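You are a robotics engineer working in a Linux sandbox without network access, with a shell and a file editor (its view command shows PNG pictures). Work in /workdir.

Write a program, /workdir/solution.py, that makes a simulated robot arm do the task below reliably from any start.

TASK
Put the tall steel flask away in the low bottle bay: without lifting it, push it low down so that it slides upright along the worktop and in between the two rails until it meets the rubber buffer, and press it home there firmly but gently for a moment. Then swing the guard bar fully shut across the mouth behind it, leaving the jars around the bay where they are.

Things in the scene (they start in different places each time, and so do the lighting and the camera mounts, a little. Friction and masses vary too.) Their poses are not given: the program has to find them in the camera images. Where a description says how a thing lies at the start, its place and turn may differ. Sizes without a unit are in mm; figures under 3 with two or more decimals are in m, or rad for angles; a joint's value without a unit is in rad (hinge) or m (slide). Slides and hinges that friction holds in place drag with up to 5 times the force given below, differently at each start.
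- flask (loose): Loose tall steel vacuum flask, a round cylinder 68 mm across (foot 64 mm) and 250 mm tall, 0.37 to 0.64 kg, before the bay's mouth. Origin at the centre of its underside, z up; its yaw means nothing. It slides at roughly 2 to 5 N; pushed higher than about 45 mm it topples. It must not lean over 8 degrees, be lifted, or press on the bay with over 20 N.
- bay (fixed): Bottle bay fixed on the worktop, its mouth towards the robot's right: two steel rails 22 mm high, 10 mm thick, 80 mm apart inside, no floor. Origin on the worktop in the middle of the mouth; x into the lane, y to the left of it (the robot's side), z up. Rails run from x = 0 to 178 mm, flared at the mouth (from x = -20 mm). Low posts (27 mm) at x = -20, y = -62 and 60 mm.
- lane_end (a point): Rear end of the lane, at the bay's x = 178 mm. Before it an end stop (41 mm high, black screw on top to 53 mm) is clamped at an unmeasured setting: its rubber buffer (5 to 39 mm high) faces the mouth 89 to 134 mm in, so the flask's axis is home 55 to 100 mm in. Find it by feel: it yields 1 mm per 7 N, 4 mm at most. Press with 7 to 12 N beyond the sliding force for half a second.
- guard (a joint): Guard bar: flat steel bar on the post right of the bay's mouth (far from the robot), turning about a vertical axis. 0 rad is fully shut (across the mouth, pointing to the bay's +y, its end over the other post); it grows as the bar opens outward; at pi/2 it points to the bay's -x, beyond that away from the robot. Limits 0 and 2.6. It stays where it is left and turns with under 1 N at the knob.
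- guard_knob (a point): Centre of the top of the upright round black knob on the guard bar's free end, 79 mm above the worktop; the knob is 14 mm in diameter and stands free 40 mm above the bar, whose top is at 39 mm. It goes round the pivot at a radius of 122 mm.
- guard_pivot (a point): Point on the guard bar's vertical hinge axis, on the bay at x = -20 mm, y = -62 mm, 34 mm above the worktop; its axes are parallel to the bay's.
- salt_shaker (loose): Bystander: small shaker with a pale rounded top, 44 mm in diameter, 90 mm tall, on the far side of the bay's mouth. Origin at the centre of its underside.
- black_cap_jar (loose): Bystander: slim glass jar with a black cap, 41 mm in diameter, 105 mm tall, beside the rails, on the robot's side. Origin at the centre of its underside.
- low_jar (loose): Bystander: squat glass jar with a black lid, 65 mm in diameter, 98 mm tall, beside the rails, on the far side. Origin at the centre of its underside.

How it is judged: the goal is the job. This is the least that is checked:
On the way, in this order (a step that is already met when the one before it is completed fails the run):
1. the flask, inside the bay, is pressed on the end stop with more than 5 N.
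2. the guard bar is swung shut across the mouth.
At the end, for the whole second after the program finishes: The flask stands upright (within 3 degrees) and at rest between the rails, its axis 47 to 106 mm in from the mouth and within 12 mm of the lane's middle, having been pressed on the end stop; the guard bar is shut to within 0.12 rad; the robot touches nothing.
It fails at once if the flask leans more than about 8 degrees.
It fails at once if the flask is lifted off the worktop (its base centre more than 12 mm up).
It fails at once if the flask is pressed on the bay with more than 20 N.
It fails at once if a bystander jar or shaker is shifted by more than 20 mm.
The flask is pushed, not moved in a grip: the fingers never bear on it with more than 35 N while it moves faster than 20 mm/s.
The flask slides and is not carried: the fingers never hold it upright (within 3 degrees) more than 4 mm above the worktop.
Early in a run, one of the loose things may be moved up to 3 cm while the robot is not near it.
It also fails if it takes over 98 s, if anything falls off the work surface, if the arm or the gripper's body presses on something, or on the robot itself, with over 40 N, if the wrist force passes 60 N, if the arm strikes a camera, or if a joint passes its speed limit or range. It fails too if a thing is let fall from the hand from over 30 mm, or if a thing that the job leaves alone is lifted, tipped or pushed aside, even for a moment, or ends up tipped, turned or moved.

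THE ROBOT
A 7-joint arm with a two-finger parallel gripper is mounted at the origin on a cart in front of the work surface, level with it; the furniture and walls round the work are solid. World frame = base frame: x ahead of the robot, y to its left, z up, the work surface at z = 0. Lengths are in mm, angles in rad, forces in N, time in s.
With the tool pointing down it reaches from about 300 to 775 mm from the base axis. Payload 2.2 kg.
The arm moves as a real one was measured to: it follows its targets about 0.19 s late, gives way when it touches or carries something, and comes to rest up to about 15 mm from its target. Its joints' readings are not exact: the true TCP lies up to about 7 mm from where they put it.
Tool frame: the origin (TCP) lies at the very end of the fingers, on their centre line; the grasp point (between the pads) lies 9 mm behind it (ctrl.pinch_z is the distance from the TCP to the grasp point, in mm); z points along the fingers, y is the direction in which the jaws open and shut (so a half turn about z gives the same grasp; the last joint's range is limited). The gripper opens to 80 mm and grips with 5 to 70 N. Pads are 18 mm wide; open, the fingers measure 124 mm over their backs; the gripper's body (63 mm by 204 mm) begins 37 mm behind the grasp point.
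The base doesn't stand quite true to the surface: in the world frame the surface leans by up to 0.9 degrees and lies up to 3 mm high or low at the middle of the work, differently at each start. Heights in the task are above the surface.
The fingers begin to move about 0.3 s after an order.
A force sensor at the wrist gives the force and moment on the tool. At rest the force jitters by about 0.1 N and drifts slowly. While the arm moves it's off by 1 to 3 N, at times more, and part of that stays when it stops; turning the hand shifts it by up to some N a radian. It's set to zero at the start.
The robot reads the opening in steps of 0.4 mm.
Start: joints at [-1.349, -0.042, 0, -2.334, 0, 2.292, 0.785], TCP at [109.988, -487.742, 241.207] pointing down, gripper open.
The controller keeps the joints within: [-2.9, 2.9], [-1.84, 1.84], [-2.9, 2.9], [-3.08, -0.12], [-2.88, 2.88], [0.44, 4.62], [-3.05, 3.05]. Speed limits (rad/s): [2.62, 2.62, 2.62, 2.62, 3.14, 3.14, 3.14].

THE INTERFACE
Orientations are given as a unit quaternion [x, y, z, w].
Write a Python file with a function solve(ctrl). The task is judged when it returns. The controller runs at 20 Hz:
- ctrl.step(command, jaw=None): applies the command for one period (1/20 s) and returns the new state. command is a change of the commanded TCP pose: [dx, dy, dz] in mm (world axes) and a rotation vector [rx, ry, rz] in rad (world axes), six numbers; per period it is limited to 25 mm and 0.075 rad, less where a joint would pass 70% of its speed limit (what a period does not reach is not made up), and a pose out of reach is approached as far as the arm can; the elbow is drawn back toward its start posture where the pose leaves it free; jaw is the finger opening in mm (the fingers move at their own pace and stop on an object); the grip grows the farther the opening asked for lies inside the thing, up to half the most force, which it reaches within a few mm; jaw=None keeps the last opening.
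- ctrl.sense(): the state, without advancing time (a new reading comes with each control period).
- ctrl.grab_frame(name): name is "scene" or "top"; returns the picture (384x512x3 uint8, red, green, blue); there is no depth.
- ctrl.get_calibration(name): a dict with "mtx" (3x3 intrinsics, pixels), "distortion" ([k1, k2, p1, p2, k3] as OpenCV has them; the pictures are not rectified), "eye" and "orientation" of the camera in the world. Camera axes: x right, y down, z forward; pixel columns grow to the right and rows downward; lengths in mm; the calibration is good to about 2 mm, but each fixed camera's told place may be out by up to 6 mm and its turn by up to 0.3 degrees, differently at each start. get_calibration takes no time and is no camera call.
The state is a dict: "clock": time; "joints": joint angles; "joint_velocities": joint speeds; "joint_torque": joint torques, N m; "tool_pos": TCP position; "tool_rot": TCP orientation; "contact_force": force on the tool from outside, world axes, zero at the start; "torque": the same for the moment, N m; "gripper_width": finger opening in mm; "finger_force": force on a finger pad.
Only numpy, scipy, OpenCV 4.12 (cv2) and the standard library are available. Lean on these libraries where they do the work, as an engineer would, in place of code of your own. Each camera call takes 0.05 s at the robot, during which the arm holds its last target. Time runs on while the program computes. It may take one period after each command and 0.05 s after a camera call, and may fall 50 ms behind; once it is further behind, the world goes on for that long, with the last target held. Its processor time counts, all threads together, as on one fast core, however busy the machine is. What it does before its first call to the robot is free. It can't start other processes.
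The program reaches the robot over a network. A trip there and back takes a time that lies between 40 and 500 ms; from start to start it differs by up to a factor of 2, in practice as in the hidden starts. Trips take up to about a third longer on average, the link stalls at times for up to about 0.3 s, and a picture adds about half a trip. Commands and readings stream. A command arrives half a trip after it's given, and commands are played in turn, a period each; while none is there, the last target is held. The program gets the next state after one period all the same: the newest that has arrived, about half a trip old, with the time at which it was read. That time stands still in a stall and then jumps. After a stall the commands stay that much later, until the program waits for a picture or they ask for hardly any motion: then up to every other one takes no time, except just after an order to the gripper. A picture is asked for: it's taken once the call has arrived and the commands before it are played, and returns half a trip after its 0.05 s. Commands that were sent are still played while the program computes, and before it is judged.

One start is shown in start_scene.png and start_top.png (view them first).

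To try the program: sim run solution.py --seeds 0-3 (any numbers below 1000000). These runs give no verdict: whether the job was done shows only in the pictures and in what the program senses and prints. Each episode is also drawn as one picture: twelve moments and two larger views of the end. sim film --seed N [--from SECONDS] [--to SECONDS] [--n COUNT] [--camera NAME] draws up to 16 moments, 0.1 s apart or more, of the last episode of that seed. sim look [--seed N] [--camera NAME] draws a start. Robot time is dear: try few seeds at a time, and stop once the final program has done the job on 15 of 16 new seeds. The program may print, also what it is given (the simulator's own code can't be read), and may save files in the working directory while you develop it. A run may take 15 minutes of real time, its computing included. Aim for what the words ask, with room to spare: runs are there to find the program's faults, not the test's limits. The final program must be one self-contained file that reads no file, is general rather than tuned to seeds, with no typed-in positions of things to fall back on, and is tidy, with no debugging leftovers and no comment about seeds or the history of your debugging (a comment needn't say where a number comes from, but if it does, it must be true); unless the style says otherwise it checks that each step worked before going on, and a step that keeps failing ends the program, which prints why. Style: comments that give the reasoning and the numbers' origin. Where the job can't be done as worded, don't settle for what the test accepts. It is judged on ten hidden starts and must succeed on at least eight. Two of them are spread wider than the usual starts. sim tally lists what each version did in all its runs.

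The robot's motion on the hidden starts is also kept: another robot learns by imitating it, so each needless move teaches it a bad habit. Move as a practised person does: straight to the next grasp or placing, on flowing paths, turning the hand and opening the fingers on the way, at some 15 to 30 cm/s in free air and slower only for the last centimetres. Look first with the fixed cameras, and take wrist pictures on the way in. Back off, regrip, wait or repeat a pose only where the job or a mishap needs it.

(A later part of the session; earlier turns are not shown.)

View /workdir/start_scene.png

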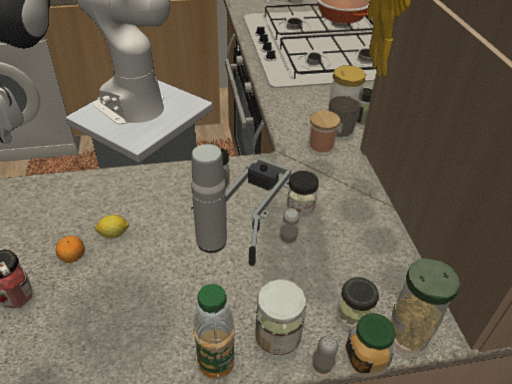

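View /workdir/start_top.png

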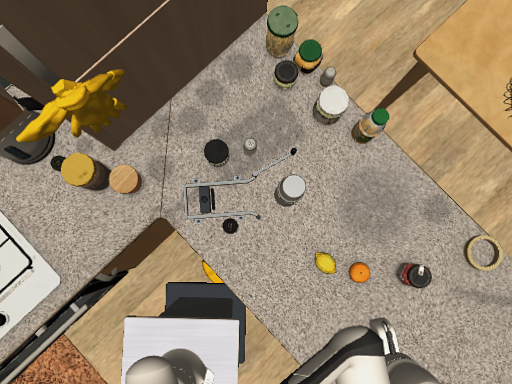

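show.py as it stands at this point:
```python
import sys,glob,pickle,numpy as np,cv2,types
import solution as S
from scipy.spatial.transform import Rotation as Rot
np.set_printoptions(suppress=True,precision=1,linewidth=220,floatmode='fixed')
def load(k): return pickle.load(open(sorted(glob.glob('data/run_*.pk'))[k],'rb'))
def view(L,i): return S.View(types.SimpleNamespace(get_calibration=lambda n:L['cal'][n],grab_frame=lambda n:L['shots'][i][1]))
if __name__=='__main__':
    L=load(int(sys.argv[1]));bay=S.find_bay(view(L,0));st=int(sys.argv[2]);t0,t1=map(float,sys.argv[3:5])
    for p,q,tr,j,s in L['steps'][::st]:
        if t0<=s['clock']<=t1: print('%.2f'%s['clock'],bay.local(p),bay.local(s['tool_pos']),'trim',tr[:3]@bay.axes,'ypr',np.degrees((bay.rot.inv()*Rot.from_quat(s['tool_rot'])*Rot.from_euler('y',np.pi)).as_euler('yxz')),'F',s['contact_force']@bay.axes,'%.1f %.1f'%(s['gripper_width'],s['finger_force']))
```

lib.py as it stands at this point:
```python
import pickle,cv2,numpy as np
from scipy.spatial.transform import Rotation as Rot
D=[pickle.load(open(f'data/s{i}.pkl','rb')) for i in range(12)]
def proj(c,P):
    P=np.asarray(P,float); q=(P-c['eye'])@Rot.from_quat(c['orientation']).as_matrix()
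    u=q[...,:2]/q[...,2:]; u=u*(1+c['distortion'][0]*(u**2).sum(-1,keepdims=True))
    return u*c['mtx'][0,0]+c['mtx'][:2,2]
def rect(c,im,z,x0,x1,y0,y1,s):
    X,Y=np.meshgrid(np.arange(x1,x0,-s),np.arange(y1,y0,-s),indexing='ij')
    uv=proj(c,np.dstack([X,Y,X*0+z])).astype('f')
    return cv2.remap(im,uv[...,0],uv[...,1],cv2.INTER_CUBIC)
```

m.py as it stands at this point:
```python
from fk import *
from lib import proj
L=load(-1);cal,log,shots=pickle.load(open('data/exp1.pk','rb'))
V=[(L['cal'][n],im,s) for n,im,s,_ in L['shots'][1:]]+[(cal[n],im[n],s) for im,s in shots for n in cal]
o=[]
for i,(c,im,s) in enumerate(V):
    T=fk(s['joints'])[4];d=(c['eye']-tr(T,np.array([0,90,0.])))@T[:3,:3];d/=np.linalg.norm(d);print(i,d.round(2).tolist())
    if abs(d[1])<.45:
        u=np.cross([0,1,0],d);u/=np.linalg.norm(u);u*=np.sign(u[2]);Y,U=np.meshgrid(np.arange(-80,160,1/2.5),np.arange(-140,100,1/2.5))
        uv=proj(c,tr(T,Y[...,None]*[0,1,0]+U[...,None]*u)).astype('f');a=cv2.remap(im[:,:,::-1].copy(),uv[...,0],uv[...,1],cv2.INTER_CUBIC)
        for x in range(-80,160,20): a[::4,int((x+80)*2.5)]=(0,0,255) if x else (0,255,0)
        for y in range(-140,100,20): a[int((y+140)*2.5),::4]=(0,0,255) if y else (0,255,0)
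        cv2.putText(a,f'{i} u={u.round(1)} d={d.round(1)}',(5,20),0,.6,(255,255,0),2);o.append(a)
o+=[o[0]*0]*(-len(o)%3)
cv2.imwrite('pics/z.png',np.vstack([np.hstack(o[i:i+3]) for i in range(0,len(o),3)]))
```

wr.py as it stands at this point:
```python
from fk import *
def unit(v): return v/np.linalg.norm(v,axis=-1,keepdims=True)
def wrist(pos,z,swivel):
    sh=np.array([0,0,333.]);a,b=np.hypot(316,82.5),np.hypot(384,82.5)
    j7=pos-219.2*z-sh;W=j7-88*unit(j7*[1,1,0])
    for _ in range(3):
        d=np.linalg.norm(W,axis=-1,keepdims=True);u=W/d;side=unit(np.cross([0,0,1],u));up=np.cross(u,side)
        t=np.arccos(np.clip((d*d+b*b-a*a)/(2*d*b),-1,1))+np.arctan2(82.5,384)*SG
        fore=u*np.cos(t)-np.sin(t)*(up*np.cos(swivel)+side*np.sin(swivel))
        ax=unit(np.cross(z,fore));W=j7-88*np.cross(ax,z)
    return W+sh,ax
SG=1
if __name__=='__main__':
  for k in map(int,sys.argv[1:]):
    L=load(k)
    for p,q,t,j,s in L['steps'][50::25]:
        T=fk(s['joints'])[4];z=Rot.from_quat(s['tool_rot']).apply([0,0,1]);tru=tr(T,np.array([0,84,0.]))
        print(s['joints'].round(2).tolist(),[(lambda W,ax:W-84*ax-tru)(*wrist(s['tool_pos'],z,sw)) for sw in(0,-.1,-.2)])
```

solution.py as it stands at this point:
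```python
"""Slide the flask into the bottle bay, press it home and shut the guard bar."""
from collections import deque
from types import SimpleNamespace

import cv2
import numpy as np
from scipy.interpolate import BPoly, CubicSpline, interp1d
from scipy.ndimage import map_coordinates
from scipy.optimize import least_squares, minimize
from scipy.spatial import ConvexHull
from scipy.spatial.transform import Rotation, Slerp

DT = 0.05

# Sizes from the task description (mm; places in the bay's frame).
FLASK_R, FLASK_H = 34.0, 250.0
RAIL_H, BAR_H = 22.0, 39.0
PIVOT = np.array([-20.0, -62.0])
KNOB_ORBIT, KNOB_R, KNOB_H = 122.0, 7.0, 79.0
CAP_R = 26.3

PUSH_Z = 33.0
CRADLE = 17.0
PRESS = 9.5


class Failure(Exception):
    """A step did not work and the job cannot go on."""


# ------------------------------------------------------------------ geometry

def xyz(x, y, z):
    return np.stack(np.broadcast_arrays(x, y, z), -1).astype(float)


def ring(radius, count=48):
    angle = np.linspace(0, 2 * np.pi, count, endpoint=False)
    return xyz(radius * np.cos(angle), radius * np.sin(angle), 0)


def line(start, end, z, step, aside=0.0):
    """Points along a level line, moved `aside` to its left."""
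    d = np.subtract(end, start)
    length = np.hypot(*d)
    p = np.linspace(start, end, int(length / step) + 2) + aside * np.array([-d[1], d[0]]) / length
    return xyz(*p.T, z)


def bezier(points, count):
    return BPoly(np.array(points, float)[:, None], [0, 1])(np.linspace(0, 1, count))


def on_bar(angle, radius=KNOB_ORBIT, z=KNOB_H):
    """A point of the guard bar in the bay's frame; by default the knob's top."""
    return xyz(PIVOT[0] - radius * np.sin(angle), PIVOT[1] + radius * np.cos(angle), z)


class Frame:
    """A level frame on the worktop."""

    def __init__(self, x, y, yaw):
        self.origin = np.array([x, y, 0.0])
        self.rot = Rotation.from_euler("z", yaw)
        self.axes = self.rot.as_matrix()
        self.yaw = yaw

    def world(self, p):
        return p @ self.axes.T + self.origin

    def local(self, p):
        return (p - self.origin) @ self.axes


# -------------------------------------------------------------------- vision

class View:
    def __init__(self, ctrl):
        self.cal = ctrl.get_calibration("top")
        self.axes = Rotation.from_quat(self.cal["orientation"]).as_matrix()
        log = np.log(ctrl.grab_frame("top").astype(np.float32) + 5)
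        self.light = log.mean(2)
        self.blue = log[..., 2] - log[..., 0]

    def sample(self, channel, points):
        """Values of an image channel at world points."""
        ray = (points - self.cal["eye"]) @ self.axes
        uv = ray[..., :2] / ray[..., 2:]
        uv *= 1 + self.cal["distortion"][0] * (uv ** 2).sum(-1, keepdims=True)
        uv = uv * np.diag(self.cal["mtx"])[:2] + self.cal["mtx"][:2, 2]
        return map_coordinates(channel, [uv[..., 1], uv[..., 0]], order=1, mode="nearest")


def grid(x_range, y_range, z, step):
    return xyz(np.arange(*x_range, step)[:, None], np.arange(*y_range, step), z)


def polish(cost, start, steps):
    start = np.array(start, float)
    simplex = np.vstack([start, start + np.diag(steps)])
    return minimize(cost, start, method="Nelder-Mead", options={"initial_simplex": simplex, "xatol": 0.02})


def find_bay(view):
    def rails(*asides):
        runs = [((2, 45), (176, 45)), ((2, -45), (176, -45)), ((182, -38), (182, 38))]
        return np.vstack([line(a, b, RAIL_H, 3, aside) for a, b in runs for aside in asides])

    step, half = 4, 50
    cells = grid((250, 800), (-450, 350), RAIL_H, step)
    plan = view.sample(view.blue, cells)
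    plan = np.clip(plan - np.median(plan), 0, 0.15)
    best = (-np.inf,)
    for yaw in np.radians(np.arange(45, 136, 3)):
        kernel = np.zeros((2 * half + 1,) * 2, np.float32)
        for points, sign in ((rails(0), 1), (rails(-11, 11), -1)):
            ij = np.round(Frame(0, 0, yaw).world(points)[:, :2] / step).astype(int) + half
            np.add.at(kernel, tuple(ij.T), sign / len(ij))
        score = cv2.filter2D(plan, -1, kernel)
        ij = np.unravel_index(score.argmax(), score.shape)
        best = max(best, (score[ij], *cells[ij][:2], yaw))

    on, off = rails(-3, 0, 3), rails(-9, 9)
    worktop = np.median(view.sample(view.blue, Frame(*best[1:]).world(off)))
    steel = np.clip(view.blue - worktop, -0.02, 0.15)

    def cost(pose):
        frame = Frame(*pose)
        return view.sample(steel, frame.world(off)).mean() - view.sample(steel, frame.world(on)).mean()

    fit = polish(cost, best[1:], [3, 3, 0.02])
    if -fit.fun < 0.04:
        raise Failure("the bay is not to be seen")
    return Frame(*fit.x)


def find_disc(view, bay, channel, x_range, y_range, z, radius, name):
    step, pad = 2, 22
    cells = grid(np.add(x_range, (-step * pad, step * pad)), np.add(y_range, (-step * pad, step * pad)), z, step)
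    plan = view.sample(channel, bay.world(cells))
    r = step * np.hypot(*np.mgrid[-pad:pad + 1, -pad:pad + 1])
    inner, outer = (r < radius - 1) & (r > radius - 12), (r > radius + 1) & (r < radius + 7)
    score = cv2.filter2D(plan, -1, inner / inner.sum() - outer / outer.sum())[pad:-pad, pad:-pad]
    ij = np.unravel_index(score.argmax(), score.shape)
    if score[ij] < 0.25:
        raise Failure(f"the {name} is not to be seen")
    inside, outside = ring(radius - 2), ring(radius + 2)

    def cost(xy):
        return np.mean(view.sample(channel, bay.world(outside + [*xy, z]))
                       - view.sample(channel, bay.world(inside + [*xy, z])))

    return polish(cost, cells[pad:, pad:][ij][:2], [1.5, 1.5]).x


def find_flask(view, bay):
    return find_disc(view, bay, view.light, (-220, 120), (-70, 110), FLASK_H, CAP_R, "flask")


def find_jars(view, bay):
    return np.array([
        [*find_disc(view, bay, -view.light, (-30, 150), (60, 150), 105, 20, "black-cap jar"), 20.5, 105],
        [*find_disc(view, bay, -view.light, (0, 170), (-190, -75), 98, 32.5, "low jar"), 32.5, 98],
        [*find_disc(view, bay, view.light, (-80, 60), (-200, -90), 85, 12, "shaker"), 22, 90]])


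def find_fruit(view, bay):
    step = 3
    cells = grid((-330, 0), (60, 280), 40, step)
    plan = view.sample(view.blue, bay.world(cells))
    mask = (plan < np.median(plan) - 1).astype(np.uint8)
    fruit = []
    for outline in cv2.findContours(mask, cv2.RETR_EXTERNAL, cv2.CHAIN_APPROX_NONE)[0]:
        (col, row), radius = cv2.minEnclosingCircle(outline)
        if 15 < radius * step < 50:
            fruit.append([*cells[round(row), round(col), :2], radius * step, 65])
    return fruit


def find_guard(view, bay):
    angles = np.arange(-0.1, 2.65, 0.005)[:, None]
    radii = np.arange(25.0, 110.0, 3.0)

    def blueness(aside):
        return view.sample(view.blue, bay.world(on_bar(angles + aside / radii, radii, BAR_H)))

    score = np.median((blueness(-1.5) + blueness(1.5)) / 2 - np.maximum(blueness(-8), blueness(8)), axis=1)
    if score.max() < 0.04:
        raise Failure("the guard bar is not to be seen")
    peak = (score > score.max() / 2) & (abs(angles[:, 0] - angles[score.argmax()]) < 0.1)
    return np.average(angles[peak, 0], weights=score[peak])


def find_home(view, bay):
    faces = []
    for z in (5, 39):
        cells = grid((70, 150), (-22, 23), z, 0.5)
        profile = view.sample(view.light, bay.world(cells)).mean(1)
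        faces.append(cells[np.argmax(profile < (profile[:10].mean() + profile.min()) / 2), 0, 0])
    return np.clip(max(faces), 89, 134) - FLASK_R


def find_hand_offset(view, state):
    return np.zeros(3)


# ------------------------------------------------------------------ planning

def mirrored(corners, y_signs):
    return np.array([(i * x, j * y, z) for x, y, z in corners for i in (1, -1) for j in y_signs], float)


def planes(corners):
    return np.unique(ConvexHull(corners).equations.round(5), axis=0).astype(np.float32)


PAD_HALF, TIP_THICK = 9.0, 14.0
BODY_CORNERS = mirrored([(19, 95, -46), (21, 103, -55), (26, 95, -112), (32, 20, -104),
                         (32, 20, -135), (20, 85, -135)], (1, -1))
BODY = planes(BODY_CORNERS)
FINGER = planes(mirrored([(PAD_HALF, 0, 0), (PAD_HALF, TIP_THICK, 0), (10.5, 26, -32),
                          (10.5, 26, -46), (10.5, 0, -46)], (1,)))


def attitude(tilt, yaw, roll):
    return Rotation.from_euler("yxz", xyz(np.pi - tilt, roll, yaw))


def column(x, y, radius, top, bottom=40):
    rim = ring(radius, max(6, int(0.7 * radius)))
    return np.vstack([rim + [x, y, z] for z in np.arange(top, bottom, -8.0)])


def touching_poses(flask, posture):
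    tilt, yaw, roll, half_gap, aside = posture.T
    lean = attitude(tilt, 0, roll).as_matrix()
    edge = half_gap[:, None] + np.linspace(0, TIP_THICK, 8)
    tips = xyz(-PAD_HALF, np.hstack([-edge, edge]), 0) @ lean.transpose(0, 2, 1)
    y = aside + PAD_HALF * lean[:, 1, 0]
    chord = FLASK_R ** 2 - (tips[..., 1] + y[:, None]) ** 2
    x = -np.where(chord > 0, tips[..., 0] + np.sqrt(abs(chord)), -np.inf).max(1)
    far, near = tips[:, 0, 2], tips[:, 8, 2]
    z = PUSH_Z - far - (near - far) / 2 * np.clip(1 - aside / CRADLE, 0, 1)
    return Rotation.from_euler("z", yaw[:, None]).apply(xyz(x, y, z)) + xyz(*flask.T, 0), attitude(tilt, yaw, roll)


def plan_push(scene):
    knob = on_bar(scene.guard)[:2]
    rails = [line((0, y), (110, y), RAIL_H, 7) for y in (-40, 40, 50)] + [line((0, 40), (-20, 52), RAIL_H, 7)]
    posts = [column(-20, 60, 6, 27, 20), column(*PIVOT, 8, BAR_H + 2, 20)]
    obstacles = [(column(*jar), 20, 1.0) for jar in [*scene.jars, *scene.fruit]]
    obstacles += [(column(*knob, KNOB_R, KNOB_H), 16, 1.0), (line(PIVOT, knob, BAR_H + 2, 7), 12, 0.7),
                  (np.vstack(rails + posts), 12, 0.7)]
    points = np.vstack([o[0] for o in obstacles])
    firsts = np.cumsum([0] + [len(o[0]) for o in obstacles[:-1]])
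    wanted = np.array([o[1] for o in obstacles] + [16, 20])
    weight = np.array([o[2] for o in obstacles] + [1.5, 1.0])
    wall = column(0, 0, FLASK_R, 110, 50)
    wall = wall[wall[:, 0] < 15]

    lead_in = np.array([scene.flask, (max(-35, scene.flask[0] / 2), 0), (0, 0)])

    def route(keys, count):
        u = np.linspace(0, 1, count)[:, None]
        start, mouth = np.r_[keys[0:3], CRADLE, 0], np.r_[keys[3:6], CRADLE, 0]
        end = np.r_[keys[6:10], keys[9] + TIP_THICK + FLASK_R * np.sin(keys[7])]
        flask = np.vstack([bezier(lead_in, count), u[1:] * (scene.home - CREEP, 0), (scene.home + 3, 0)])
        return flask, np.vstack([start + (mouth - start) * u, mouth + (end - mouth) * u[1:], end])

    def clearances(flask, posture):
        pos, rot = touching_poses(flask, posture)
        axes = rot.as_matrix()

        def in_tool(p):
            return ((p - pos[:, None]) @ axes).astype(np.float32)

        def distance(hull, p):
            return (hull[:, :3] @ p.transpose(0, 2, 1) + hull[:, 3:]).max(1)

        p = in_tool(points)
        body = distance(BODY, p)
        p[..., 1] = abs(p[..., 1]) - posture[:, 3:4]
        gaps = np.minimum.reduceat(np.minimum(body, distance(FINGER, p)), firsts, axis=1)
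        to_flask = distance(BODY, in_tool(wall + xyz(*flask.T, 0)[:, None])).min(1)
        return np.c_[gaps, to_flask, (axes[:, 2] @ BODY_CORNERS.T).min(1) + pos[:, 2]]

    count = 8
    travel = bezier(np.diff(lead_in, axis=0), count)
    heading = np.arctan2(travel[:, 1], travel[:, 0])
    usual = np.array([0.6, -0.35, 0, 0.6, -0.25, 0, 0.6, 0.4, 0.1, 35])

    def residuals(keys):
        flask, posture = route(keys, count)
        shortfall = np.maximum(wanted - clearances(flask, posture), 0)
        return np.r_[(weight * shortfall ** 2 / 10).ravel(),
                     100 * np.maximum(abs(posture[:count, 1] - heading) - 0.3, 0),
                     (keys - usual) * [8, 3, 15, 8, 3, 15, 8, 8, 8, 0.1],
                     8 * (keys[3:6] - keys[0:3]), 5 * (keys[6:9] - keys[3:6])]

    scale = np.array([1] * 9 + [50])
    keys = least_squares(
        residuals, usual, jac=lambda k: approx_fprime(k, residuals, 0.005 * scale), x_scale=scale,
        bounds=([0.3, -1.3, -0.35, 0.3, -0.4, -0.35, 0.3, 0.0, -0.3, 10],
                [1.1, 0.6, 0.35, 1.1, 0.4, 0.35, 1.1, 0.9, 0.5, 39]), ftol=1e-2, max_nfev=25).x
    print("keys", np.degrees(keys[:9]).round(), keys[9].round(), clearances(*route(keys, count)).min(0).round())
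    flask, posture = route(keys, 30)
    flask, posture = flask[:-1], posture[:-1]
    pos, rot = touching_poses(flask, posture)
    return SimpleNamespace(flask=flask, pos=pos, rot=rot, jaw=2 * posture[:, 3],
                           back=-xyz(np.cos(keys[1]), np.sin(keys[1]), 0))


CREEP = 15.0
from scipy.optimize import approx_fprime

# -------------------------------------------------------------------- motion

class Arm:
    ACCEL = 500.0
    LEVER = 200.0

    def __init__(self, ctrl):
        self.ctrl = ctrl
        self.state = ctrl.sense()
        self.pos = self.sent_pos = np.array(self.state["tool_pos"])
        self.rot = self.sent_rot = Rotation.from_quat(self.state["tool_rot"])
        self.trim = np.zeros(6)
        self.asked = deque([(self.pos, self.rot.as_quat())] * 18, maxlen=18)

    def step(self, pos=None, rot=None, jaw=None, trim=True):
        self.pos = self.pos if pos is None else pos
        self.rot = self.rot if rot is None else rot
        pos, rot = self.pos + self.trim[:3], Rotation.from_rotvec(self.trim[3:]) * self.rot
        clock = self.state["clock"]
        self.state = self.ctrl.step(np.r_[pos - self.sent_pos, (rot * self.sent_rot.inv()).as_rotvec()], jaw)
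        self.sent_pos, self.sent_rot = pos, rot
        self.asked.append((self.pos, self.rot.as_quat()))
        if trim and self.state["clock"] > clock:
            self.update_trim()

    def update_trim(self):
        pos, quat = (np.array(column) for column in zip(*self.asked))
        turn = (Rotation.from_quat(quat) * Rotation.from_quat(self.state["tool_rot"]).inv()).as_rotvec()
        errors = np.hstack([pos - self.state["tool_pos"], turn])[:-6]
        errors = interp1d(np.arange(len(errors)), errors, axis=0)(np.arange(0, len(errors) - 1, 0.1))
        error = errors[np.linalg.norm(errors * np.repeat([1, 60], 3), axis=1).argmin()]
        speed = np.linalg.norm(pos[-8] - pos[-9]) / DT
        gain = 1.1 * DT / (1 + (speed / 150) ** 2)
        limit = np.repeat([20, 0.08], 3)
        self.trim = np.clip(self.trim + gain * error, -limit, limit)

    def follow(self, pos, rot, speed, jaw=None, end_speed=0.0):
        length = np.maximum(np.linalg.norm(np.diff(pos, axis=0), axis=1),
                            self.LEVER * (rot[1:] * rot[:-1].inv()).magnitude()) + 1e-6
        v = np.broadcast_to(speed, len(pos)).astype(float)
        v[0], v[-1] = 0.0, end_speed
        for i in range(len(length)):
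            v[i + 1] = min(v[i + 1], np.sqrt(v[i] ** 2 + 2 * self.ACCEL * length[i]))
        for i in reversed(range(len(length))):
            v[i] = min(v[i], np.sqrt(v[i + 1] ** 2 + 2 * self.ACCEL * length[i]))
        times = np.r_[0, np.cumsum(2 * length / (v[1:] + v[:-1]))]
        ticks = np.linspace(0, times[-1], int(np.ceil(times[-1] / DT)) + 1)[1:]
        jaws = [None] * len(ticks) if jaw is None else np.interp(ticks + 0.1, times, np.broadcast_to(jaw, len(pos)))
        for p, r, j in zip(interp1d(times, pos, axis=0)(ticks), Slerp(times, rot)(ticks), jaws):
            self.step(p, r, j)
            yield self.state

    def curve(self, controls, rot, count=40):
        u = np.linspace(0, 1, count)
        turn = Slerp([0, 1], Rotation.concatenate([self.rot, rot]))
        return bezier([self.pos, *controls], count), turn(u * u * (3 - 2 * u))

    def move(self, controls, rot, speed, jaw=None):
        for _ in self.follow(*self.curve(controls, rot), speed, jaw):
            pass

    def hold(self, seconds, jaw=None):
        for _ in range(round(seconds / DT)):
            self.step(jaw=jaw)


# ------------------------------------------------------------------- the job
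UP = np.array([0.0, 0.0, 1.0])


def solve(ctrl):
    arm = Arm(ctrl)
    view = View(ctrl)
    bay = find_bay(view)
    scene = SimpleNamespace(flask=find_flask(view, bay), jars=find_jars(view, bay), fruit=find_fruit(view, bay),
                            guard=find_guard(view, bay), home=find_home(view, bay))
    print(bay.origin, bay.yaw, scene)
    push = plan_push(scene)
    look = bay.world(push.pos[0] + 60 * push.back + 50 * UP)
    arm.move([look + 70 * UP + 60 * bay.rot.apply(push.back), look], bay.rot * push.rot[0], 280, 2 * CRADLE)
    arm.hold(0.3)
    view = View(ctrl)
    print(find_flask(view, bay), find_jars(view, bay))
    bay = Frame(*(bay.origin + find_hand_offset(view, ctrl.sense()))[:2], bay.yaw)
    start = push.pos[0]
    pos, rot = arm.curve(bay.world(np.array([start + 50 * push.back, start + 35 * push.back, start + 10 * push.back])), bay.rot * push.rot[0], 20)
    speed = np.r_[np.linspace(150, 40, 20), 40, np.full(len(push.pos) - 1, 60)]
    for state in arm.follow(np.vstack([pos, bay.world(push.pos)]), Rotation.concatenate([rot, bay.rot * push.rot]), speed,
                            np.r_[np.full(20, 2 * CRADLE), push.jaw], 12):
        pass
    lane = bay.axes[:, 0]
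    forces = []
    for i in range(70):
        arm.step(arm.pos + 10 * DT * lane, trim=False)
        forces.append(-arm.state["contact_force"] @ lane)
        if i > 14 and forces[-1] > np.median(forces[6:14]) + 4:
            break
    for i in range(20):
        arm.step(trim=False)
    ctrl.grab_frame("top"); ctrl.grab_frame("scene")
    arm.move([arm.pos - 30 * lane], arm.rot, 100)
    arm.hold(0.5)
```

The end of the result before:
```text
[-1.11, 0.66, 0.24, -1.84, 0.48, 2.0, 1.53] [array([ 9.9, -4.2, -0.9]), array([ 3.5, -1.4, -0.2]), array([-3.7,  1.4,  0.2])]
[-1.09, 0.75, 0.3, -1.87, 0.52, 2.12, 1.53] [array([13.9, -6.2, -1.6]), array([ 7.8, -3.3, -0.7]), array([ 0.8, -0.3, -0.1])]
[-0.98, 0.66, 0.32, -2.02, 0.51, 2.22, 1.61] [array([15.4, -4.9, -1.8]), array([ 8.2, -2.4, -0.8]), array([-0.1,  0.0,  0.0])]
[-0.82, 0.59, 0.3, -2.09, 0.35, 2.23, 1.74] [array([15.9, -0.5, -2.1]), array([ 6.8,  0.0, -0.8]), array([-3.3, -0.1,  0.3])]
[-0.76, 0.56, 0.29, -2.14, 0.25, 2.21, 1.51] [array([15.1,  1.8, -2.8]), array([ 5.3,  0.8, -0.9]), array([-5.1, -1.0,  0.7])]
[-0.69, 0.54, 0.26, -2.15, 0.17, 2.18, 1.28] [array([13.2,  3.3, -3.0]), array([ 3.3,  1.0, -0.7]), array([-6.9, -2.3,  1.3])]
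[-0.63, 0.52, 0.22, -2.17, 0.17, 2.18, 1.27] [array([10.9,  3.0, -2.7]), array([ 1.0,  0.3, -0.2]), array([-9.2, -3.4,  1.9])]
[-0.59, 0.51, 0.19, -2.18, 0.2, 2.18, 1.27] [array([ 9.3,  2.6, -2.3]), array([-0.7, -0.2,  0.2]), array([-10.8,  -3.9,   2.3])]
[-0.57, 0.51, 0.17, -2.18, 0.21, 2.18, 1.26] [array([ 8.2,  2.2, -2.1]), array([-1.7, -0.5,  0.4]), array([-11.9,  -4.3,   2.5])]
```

```bash
cd /workdir; python3 - <<'E'
s=open('solution.py').read()
s=s.replace('''def column(''','''def unit(v):
    return v / np.linalg.norm(v, axis=-1, keepdims=True)


def wrist_gap(pos, rot, flask):
    shoulder, upper_arm, forearm, swivel = 333 * UP, np.hypot(316, 82.5), np.hypot(384, 82.5), -0.13
    tool = rot.apply(UP)
    flange = pos - 219.2 * tool - shoulder
    wrist = flange - 88 * unit(flange * [1, 1, 0])
    for _ in range(2):
        reach = np.linalg.norm(wrist, axis=1, keepdims=True)
        out, side = wrist / reach, unit(np.cross(UP, wrist))
        dip = np.arccos(np.clip((reach ** 2 + forearm ** 2 - upper_arm ** 2) / (2 * reach * forearm), -1, 1))
        dip += np.arctan2(82.5, 384)
        joint5 = out * np.cos(dip) - np.sin(dip) * (np.cross(out, side) * np.cos(swivel) + side * np.sin(swivel))
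        joint6 = unit(np.cross(joint5, tool))
        wrist = flange - 88 * np.cross(tool, joint6)
    core = shoulder + wrist + np.linspace(0, 84, 7)[:, None, None] * joint6 - flask
    beside = np.maximum(np.linalg.norm(core[..., :2], axis=-1) - 28, 0)
    return np.hypot(beside, np.maximum(core[..., 2] - FLASK_H, 0)).min(0) - 52


def column(''',1)
s=s.replace("def plan_push(scene):","def plan_push(bay, scene):").replace("plan_push(scene)","plan_push(bay, scene)")
s=s.replace("[16, 20])","[16, 25, 20])").replace("[1.5, 1.0])","[1.5, 1.0, 1.0])")
s=s.replace("return np.c_[gaps, to_flask, (","return np.c_[gaps, to_flask, wrist_gap(bay.world(pos), bay.rot * rot, bay.world(xyz(*flask.T, 0))), (")
s=s.replace("[0.6, -0.35, 0, 0.6, -0.25, 0, 0.6, 0.4, 0.1, 35]","[0.75, -0.35, 0, 0.7, -0.25, 0, 0.7, 0.4, 0, 35]")
open('solution.py','w').write(s)
E
cat > off.py <<'E'
from show import *
from lib import D
import time,copy
print('cap low salt [fruit] knob bar rails flask wrist table')
SC=[]
for c,im in D:
    v=S.View(types.SimpleNamespace(get_calibration=lambda n:c[n],grab_frame=lambda n:im[n]));bay=S.find_bay(v)
    sc=types.SimpleNamespace(flask=S.find_flask(v,bay),jars=S.find_jars(v,bay),fruit=S.find_fruit(v,bay),guard=S.find_guard(v,bay),home=S.find_home(v,bay));SC.append((bay,sc))
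    print(sc.home,end=' ');S.plan_push(bay,sc)
print('deepest')
for bay,sc in SC: sc.home=100;S.plan_push(bay,sc)
E
OMP_NUM_THREADS=1 python3 off.py
```

```text
cap low salt [fruit] knob bar rails flask wrist table
58.0 keys [ 46.0 -27.0  -1.0  43.0 -10.0  -1.0  41.0  34.0  -1.0] 39.0 [44.0 45.0 15.0 50.0 11.0  7.0  3.0 15.0 22.0 44.0]
91.0 keys [ 44.0 -26.0   5.0  42.0 -21.0  18.0  42.0  18.0  -9.0] 39.0 [12.0 37.0 49.0 18.0 96.0 13.0  5.0  3.0 16.0 22.0 18.0]
71.5 keys [ 44.0 -19.0   4.0  43.0 -19.0  17.0  41.0  21.0  -1.0] 39.0 [21.0 39.0 25.0 79.0 61.0 17.0  5.0  2.0 16.0 21.0 19.0]
55.5 keys [ 41.0  -6.0  13.0  43.0 -12.0  12.0  41.0  28.0  -3.0] 39.0 [40.0 41.0 40.0 16.0 39.0 17.0  6.0  5.0 15.0 22.0 27.0]
88.5 keys [ 44.0 -18.0   5.0  42.0 -18.0  19.0  42.0  22.0  -5.0] 39.0 [14.0 34.0 32.0 88.0 77.0 22.0  4.0  3.0 16.0 21.0 16.0]
85.0 keys [ 45.0 -24.0   2.0  42.0 -20.0  15.0  41.0  22.0  -5.0] 39.0 [ 13.0  37.0  36.0  55.0 134.0  14.0   3.0   1.0  16.0  20.0  23.0]
82.0 keys [ 46.0 -24.0   2.0  42.0 -16.0  10.0  41.0  27.0   1.0] 39.0 [20.0 30.0 16.0 19.0 89.0 13.0  2.0  1.0 15.0 21.0 31.0]
66.0 keys [ 46.0 -28.0  -1.0  43.0  -9.0  -1.0  42.0  42.0  -2.0] 39.0 [41.0 33.0 15.0 27.0 11.0  7.0  4.0 14.0 21.0 43.0]
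72.0 keys [ 44.0 -24.0   6.0  44.0 -19.0  17.0  41.0  21.0  -3.0] 39.0 [22.0 40.0 36.0 18.0 89.0 18.0  5.0  2.0 16.0 21.0 18.0]
69.0 keys [ 44.0 -19.0   4.0  43.0 -18.0  18.0  41.0  19.0  -1.0] 39.0 [18.0 36.0 29.0 59.0 23.0  6.0  3.0 16.0 21.0 17.0]
67.0 keys [ 44.0 -18.0   4.0  43.0 -17.0  18.0  41.0  23.0  -2.0] 39.0 [ 29.0  34.0  25.0  38.0 117.0  18.0   4.0   2.0  16.0  21.0  17.0]
100.0 keys [ 44.0 -18.0   2.0  42.0 -18.0  11.0  42.0  25.0  -5.0] 34.0 [11.0 24.0 33.0 38.0 36.0 15.0  3.0  1.0 16.0 21.0 29.0]
deepest
keys [ 45.0 -24.0   3.0  42.0 -22.0  17.0  42.0  21.0 -11.0] 39.0 [12.0 40.0 23.0 54.0 14.0  5.0  3.0 16.0 22.0 19.0]
keys [ 44.0 -27.0   4.0  42.0 -21.0  17.0  41.0  24.0 -11.0] 39.0 [12.0 30.0 45.0 18.0 96.0 13.0  5.0  3.0 16.0 20.0 20.0]
keys [ 44.0 -21.0   4.0  43.0 -21.0  18.0  41.0  25.0 -10.0] 39.0 [12.0 33.0 27.0 64.0 62.0 17.0  4.0  3.0 15.0 20.0 17.0]
keys [ 41.0 -11.0  13.0  42.0 -19.0  17.0  42.0  26.0  -6.0] 38.0 [11.0 22.0 37.0 12.0 43.0 20.0  4.0  3.0 16.0 21.0 20.0]
keys [ 45.0 -19.0   5.0  41.0 -18.0  20.0  43.0  23.0 -10.0] 39.0 [12.0 31.0 32.0 79.0 77.0 22.0  4.0  3.0 16.0 21.0 16.0]
keys [ 45.0 -26.0   3.0  42.0 -22.0  17.0  42.0  26.0 -10.0] 39.0 [ 11.0  29.0  37.0  58.0 135.0  14.0   4.0   3.0  16.0  21.0  20.0]
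keys [ 45.0 -25.0   2.0  42.0 -21.0  18.0  42.0  23.0 -11.0] 39.0 [12.0 33.0 25.0 21.0 91.0 14.0  5.0  3.0 16.0 21.0 18.0]
keys [ 45.0 -25.0   4.0  42.0 -22.0  17.0  42.0  25.0 -11.0] 39.0 [11.0 32.0 34.0 32.0 14.0  4.0  2.0 16.0 21.0 20.0]
keys [ 44.0 -23.0   6.0  42.0 -21.0  19.0  43.0  23.0 -12.0] 39.0 [11.0 36.0 33.0 18.0 89.0 18.0  5.0  4.0 16.0 21.0 16.0]
keys [ 44.0 -19.0   5.0  41.0 -21.0  20.0  43.0  26.0 -10.0] 39.0 [11.0 24.0 29.0 59.0 24.0  4.0  3.0 16.0 21.0 16.0]
keys [ 44.0 -16.0   4.0  42.0 -20.0  20.0  43.0  22.0 -11.0] 39.0 [ 12.0  27.0  25.0  38.0 115.0  18.0   5.0   4.0  16.0  22.0  16.0]
keys [ 44.0 -18.0   2.0  42.0 -18.0  11.0  42.0  25.0  -5.0] 34.0 [11.0 24.0 33.0 38.0 36.0 15.0  3.0  1.0 16.0 21.0 29.0]
```

```bash
cd /workdir; cat > glob_.py <<'E'
from show import *
from solution import *
from scipy.optimize import differential_evolution
from multiprocessing import Pool
S.PUSH_Z=35
dirs=np.array([d for d in np.ndindex(3,3,3) if d!=(1,1,1)])-1.;dirs=unit(dirs)
def sup(V): 
    N=np.vstack([planes(V)[:,:3],dirs]);N=np.unique(N.round(3),axis=0);return np.c_[N,-(N@V.T).max(1)].astype('f')
BODY=sup(BODY_CORNERS);FINGER=sup(mirrored([(9,0,0),(9,14,0),(10.5,26,-32),(10.5,26,-46),(10.5,0,-46)],(1,)))
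bay=Frame(510,-140,1.5)
def job(a):
    home,g,mode=a
    knob=on_bar(g)[:2]
    obs=[column(50,85,20.5,105),column(70,-116,32.5,98),column(-12,-132,22,90),column(*knob,7,79),np.vstack([line(PIVOT,knob,39,7),column(*PIVOT,8,40,20)]),np.vstack([line((0,y),(110,y),22,7) for y in(-40,40,50)]+[line((0,40),(-20,52),22,7),column(-20,60,6,27,20)])]
    points=np.vstack(obs);firsts=np.cumsum([0]+[len(o) for o in obs[:-1]]);wall=column(0,0,34,110,50);wall=wall[wall[:,0]<15]
    def cl(flask,posture):
        pos,rot=touching_poses(flask,posture);axes=rot.as_matrix();it=lambda p:((p-pos[:,None])@axes).astype('f');di=lambda H,p:(H[:,:3]@p.transpose(0,2,1)+H[:,3:]).max(1)
        p=it(points);b=di(BODY,p);p[...,1]=abs(p[...,1])-posture[:,3:4]
        return np.c_[np.minimum.reduceat(np.minimum(b,di(FINGER,p)),firsts,axis=1),di(BODY,it(wall+xyz(*flask.T,0)[:,None])).min(1),wrist_gap(bay.world(pos),bay.rot*rot,bay.world(xyz(*flask.T,0)))]
    def route(k):
        A=np.r_[k[0:3],15,0];B_=np.r_[k[3:6],15,0];C=np.r_[k[6:10],k[9]+14+34*np.sin(k[7])];x1=k[10]*(home-40)
        xs=np.r_[-80,-60,-40,-20,np.linspace(0,x1,4)[:-1],np.linspace(x1,home-10,8),home+3]
        post=interp1d([-100,-20,x1+.01,home-10,200],[A,A,B_,C,C],axis=0)(xs)
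        return np.c_[xs,np.interp(xs,[-80,-60,-40,-20,0],[17,9,4,1,0])],post
    want=np.array([15,15,15,12,10,10,12,18])
    def cost(k):
        f,p=route(k);return (np.maximum(want-cl(f,p).min(0),0)**2).sum()+3*(np.diff(p[:,:3],axis=0).sum(0)**2).sum()
    r=differential_evolution(cost,[(.5,1),(-.3,.1),(-.35,.35),(.5,1),(-.3,.3),(-.35,.35),(.5,1),(0,1.),(-.3,.5),(10,39),(0,1)],seed=mode,popsize=8,maxiter=120,polish=False,tol=1e-3)
    return a,round(r.fun),np.degrees(r.x[:9]).round(),r.x[9].round(),(r.x[10]*(home-40)).round(),cl(*route(r.x)).min(0).round()
if __name__=='__main__':
    print('cap low salt knob bar rail flask wrist')
    for r in Pool(4).map(job,[(h,g,m) for h in(57,78,100) for g in(1.84,2.0) for m in(0,1)]):print(*r)
E
time OMP_NUM_THREADS=1 python3 glob_.py
```

```text
cap low salt knob bar rail flask wrist
(57, 1.84, 0) 1 [ 38.0   3.0 -20.0  51.0  17.0 -19.0  41.0  27.0 -17.0] 37.0 0.0 [46.0 55.0 23.0 12.0 14.0 10.0 18.0 18.0]
(57, 1.84, 1) 1 [ 38.0   3.0 -20.0  54.0  17.0 -19.0  37.0  27.0 -17.0] 39.0 0.0 [48.0 57.0 24.0 12.0 14.0 10.0 15.0 19.0]
(57, 2.0, 0) 0 [ 43.0   6.0 -17.0  56.0  17.0 -20.0  43.0  26.0 -17.0] 39.0 0.0 [47.0 57.0 23.0 13.0 13.0 10.0 20.0 31.0]
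(57, 2.0, 1) 0 [ 43.0   6.0 -17.0  56.0  17.0 -20.0  46.0  26.0 -17.0] 39.0 0.0 [47.0 57.0 24.0 12.0 13.0 10.0 21.0 33.0]
(78, 1.84, 0) 44 [ 44.0 -14.0  -4.0  40.0   8.0 -13.0  41.0  12.0   4.0] 11.0 10.0 [16.0 13.0 15.0 12.0  9.0  4.0 19.0 18.0]
(78, 1.84, 1) 54 [ 42.0 -10.0 -12.0  42.0   1.0   0.0  42.0   5.0   1.0] 10.0 17.0 [13.0 23.0 15.0 12.0  8.0  3.0 20.0 20.0]
(78, 2.0, 0) 6 [ 45.0  -0.0 -11.0  41.0 -17.0  13.0  42.0  18.0  -5.0] 39.0 23.0 [15.0 39.0 31.0 13.0  9.0  8.0 19.0 18.0]
(78, 2.0, 1) 43 [ 45.0  -1.0 -11.0  42.0  -3.0   3.0  41.0  20.0   4.0] 20.0 12.0 [14.0 14.0 17.0 14.0  7.0  4.0 20.0 17.0]
(100, 1.84, 0) 42 [ 47.0 -10.0 -15.0  42.0  -5.0   3.0  42.0  34.0   4.0] 39.0 27.0 [13.0 14.0 14.0 13.0  7.0  5.0 18.0 17.0]
(100, 1.84, 1) 37 [ 44.0  -6.0 -19.0  41.0 -17.0   7.0  40.0  30.0  -6.0] 39.0 16.0 [14.0 21.0 30.0 13.0  8.0  5.0 17.0 17.0]
(100, 2.0, 0) 20 [ 47.0  -5.0  -6.0  43.0 -17.0  14.0  38.0  25.0 -12.0] 39.0 13.0 [14.0 29.0 29.0 17.0  9.0  6.0 17.0 17.0]
(100, 2.0, 1) 18 [ 41.0   5.0 -20.0  43.0 -17.0  16.0  38.0  25.0 -15.0] 39.0 12.0 [15.0 32.0 30.0 17.0  9.0  6.0 17.0 18.0]
/workdir/glob_.py:17: RuntimeWarning: invalid value encountered in matmul
  pos,rot=touching_poses(flask,posture);axes=rot.as_matrix();it=lambda p:((p-pos[:,None])@axes).astype('f');di=lambda H,p:(H[:,:3]@p.transpose(0,2,1)+H[:,3:]).max(1)
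/workdir/solution.py:69: RuntimeWarning: invalid value encountered in matmul
  return p @ self.axes.T + self.origin

real	1m24.827s
user	3m42.902s
sys	1m28.945s
```

```bash
cd /workdir; python3 - <<'E'
s=open('solution.py').read()
s=s.replace("PUSH_Z = 33.0\nCRADLE = 17.0","PUSH_Z = 35.0\nCRADLE = 16.0")
s=s.replace('''    return np.unique(ConvexHull(corners).equations.round(5), axis=0).astype(np.float32)''','''    bevels = unit(np.array([d for d in np.ndindex(3, 3, 3) if d != (1, 1, 1)]) - 1.0)
    normals = np.unique(np.vstack([ConvexHull(corners).equations[:, :3], bevels]).round(3), axis=0)
    return np.c_[normals, -(normals @ corners.T).max(1)].astype(np.float32)''')
u='''def unit(v):
    return v / np.linalg.norm(v, axis=-1, keepdims=True)


'''
s=s.replace(u,'').replace("def ring(",u+'''def ramp(u, start, end):
    return np.clip((u - start) / (end - start), 0, 1)


def ring(''')
s=s.replace("half_gap, aside = posture.T\n","half_gap, single = posture.T\n    aside = single * (half_gap + TIP_THICK * ramp(yaw, -0.2, 0.2) + FLASK_R * np.sin(yaw))\n").replace("np.clip(1 - aside / CRADLE, 0, 1)","(1 - single)")
a=s.index("        start, mouth = np.r_");b=s.index("    def clearances")
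s=s[:a]+'''        start, mouth, end = keys[:9].reshape(3, 3)
        v = np.vstack([u[1:], [1]])
        flask = np.vstack([bezier(lead_in, count), u[1:] * (scene.home - CREEP, 0), (scene.home + 3, 0)])
        cradled = np.c_[start + (mouth - start) * u, u * 0 + CRADLE, u * 0]
        single = np.c_[mouth + (end - mouth) * ramp(v, keys[10], 1), CRADLE + (keys[9] - CRADLE) * ramp(v, 0, keys[11]), ramp(v, 0, 0.2)]
        return flask, np.vstack([cradled, single])

'''+s[b:]
s=s.replace("0.7, 0.4, 0, 35]","0.7, 0.4, 0, 38, 0.2, 0.4]").replace("8, 8, 8, 0.1]","8, 8, 8, 0.1, 5, 5]").replace("[1] * 9 + [50]","[1] * 9 + [50, 2, 2]").replace("-0.3, 10]","-0.3, 16, 0, 0.3]").replace("0.5, 39])","0.5, 39, 0.5, 1]).x" [:-2]).replace("keys[9].round(),","keys[9:]*[1,10,10],")
s=s.replace("BAR_H + 2, 7), 12, 0.7","BAR_H, 7), 12, 1").replace("BAR_H + 2, 20","BAR_H + 1, 20").replace("posts), 12, 0.7","posts), 12, 1").replace("(column(*jar), 20, 1.0)","(column(*jar), 18, 1.0)").replace("[16, 25, 20]","[16, 24, 20]").replace("count = 8","count = 9")
open('solution.py','w').write(s)
E
time OMP_NUM_THREADS=1 python3 off.py
```

```text
cap low salt [fruit] knob bar rails flask wrist table
58.0 keys [ 45.0 -20.0   2.0  42.0 -18.0  13.0  41.0  13.0   1.0] [37.5  2.2  4.0] [29.0 56.0 38.0 54.0 14.0  8.0  7.0 20.0 22.0 29.0]
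91.0 keys [ 43.0 -25.0   3.0  42.0 -18.0  13.0  43.0  22.0  -9.0] [39.0  2.8  4.1] [15.0 36.0 60.0 16.0 95.0 13.0  9.0  7.0 20.0 22.0 29.0]
71.5 keys [ 44.0 -16.0   3.0  42.0 -16.0  13.0  42.0  17.0  -3.0] [36.8  2.2  4.1] [16.0 42.0 38.0 74.0 60.0 16.0  9.0  7.0 20.0 23.0 28.0]
55.5 keys [43.0 -1.0  0.0 43.0  0.0  0.0 41.0 18.0 -0.0] [36.9  0.3  4.2] [32.0 41.0 47.0 16.0 38.0 14.0 11.0 10.0 20.0 23.0 49.0]
88.5 keys [ 44.0 -11.0   3.0  42.0 -10.0  12.0  40.0  23.0  -5.0] [38.5  3.0  4.9] [15.0 34.0 41.0 92.0 69.0 20.0  9.0  8.0 19.0 22.0 31.0]
85.0 keys [ 45.0 -24.0   2.0  42.0 -18.0  13.0  42.0  21.0  -8.0] [38.9  3.0  6.3] [ 15.0  41.0  48.0  55.0 134.0  14.0   8.0   7.0  20.0  22.0  29.0]
82.0 keys [ 44.0 -23.0   2.0  42.0 -18.0  13.0  42.0  20.0  -5.0] [38.8  2.3  4.0] [16.0 40.0 33.0 21.0 91.0 13.0 10.0  7.0 20.0 22.0 28.0]
66.0 keys [ 45.0 -23.0   3.0  42.0 -18.0  13.0  42.0  16.0   0.0] [37.5  2.4  4.3] [16.0 45.0 45.0 32.0 14.0  8.0  7.0 20.0 22.0 29.0]
72.0 keys [ 43.0 -20.0   5.0  42.0 -13.0  12.0  42.0  17.0  -2.0] [36.5  2.5  4.1] [17.0 42.0 48.0 16.0 88.0 17.0  8.0  7.0 20.0 22.0 30.0]
69.0 keys [ 44.0 -19.0   3.0  42.0 -12.0  12.0  42.0  17.0  -3.0] [36.6  3.1  4.3] [16.0 36.0 42.0 58.0 23.0 10.0  8.0 20.0 22.0 30.0]
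67.0 keys [ 44.0 -13.0   3.0  42.0 -12.0  12.0  41.0  14.0   1.0] [36.8  2.6  4.5] [ 17.0  36.0  38.0  47.0 110.0  16.0  10.0   8.0  20.0  23.0  30.0]
100.0 keys [ 43.0 -18.0   1.0  42.0 -16.0  10.0  41.0  27.0  -3.0] [38.3  2.5  3.6] [13.0 28.0 37.0 24.0 38.0 14.0  8.0  5.0 19.0 21.0 33.0]
deepest
keys [ 44.0 -21.0   2.0  42.0 -18.0  12.0  41.0  21.0 -12.0] [39.0  2.4  3.9] [14.0 41.0 36.0 54.0 14.0  8.0  6.0 20.0 22.0 24.0]
keys [ 43.0 -25.0   3.0  43.0 -18.0  13.0  40.0  23.0 -12.0] [39.0  2.2  3.8] [13.0 32.0 64.0 16.0 95.0 13.0  9.0  7.0 18.0 22.0 23.0]
keys [ 43.0 -17.0   3.0  44.0 -17.0  14.0  37.0  24.0 -14.0] [39.0  2.1  3.8] [13.0 38.0 44.0 66.0 62.0 17.0  9.0  7.0 16.0 22.0 21.0]
keys [ 43.0  -1.0   3.0  42.0  -6.0   9.0  39.0  23.0 -13.0] [39.0  2.6  3.2] [13.0 30.0 53.0 16.0 39.0 17.0  7.0  5.0 18.0 21.0 23.0]
keys [ 44.0 -11.0   3.0  42.0 -10.0  13.0  39.0  23.0 -12.0] [39.0  2.9  5.2] [13.0 35.0 48.0 87.0 70.0 20.0  8.0  7.0 18.0 22.0 24.0]
keys [ 44.0 -23.0   2.0  44.0 -18.0  12.0  36.0  25.0 -16.0] [39.0  1.4  3.0] [ 12.0  37.0  56.0  56.0 136.0  14.0   8.0   6.0  15.0  21.0  18.0]
keys [ 44.0 -23.0   2.0  43.0 -17.0  13.0  38.0  22.0 -14.0] [39.0  2.2  3.8] [13.0 36.0 41.0 23.0 93.0 13.0  9.0  7.0 17.0 22.0 20.0]
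keys [ 44.0 -22.0   2.0  44.0 -18.0  12.0  36.0  25.0 -15.0] [39.0  1.8  3.3] [12.0 37.0 51.0 33.0 14.0  8.0  6.0 15.0 21.0 19.0]
keys [ 43.0 -21.0   5.0  44.0 -16.0  14.0  39.0  23.0 -13.0] [39.0  2.4  4.1] [13.0 38.0 53.0 16.0 88.0 18.0 10.0  7.0 17.0 22.0 23.0]
keys [ 44.0 -19.0   2.0  42.0  -9.0  11.0  40.0  29.0  -6.0] [38.6  2.7  3.6] [ 9.0 20.0 34.0 57.0 20.0  7.0  3.0 18.0 21.0 32.0]
keys [ 44.0 -14.0   3.0  42.0 -13.0  13.0  39.0  22.0 -13.0] [39.0  2.4  4.0] [ 14.0  29.0  41.0  47.0 112.0  17.0  10.0   7.0  18.0  22.0  21.0]
keys [ 43.0 -18.0   1.0  42.0 -16.0  10.0  41.0  27.0  -3.0] [38.3  2.5  3.6] [13.0 28.0 37.0 24.0 38.0 14.0  8.0  5.0 19.0 21.0 33.0]

real	0m8.747s
user	0m6.763s
sys	0m1.948s
```

```bash
cd /workdir; cat > m.py <<'E'
from show import *
from lib import proj
L=load(-1);cal,log,shots=pickle.load(open('data/exp1.pk','rb'));o=[]
for c,im,s in((L['cal']['top'],L['shots'][1][1],L['shots'][1][2]),(cal['top'],shots[0][0]['top'],shots[0][1])):
    R=Rot.from_quat(s['tool_rot']);T=lambda P:R.apply(P)+s['tool_pos'];f=18;w=900;print(R.inv().apply(c['eye']-s['tool_pos']),s['gripper_width'])
    q=proj(c,T([0,0,-15]));M=np.array([[f,0,w/2-f*q[0]],[0,f,w/2-f*q[1]]]);a=cv2.warpAffine(im[:,:,::-1].copy(),M,(w,w),flags=cv2.INTER_NEAREST)
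    px=lambda P:tuple(int(v) for v in M@np.r_[proj(c,T(P)),1]);h=s['gripper_width']/2
    for j in(1,-1):
        for x,col in((-9,(0,0,255)),(9,(0,255,0))): cv2.polylines(a,[np.array([px((x,j*(h+y),z)) for y,z in((0,0),(9,0),(9,-18),(0,-18))])],True,col,1)
    cv2.line(a,px((-19,95,-46)),px((-19,-95,-46)),(255,0,0),1);o.append(a)
cv2.imwrite('pics/z.png',np.hstack(o))
E
python3 m.py
```

View /workdir/pics/z.png

```text
[-1004.2   138.0  -854.0] 34.191
[-857.6   55.0 -653.2] 29.868000000000002
```

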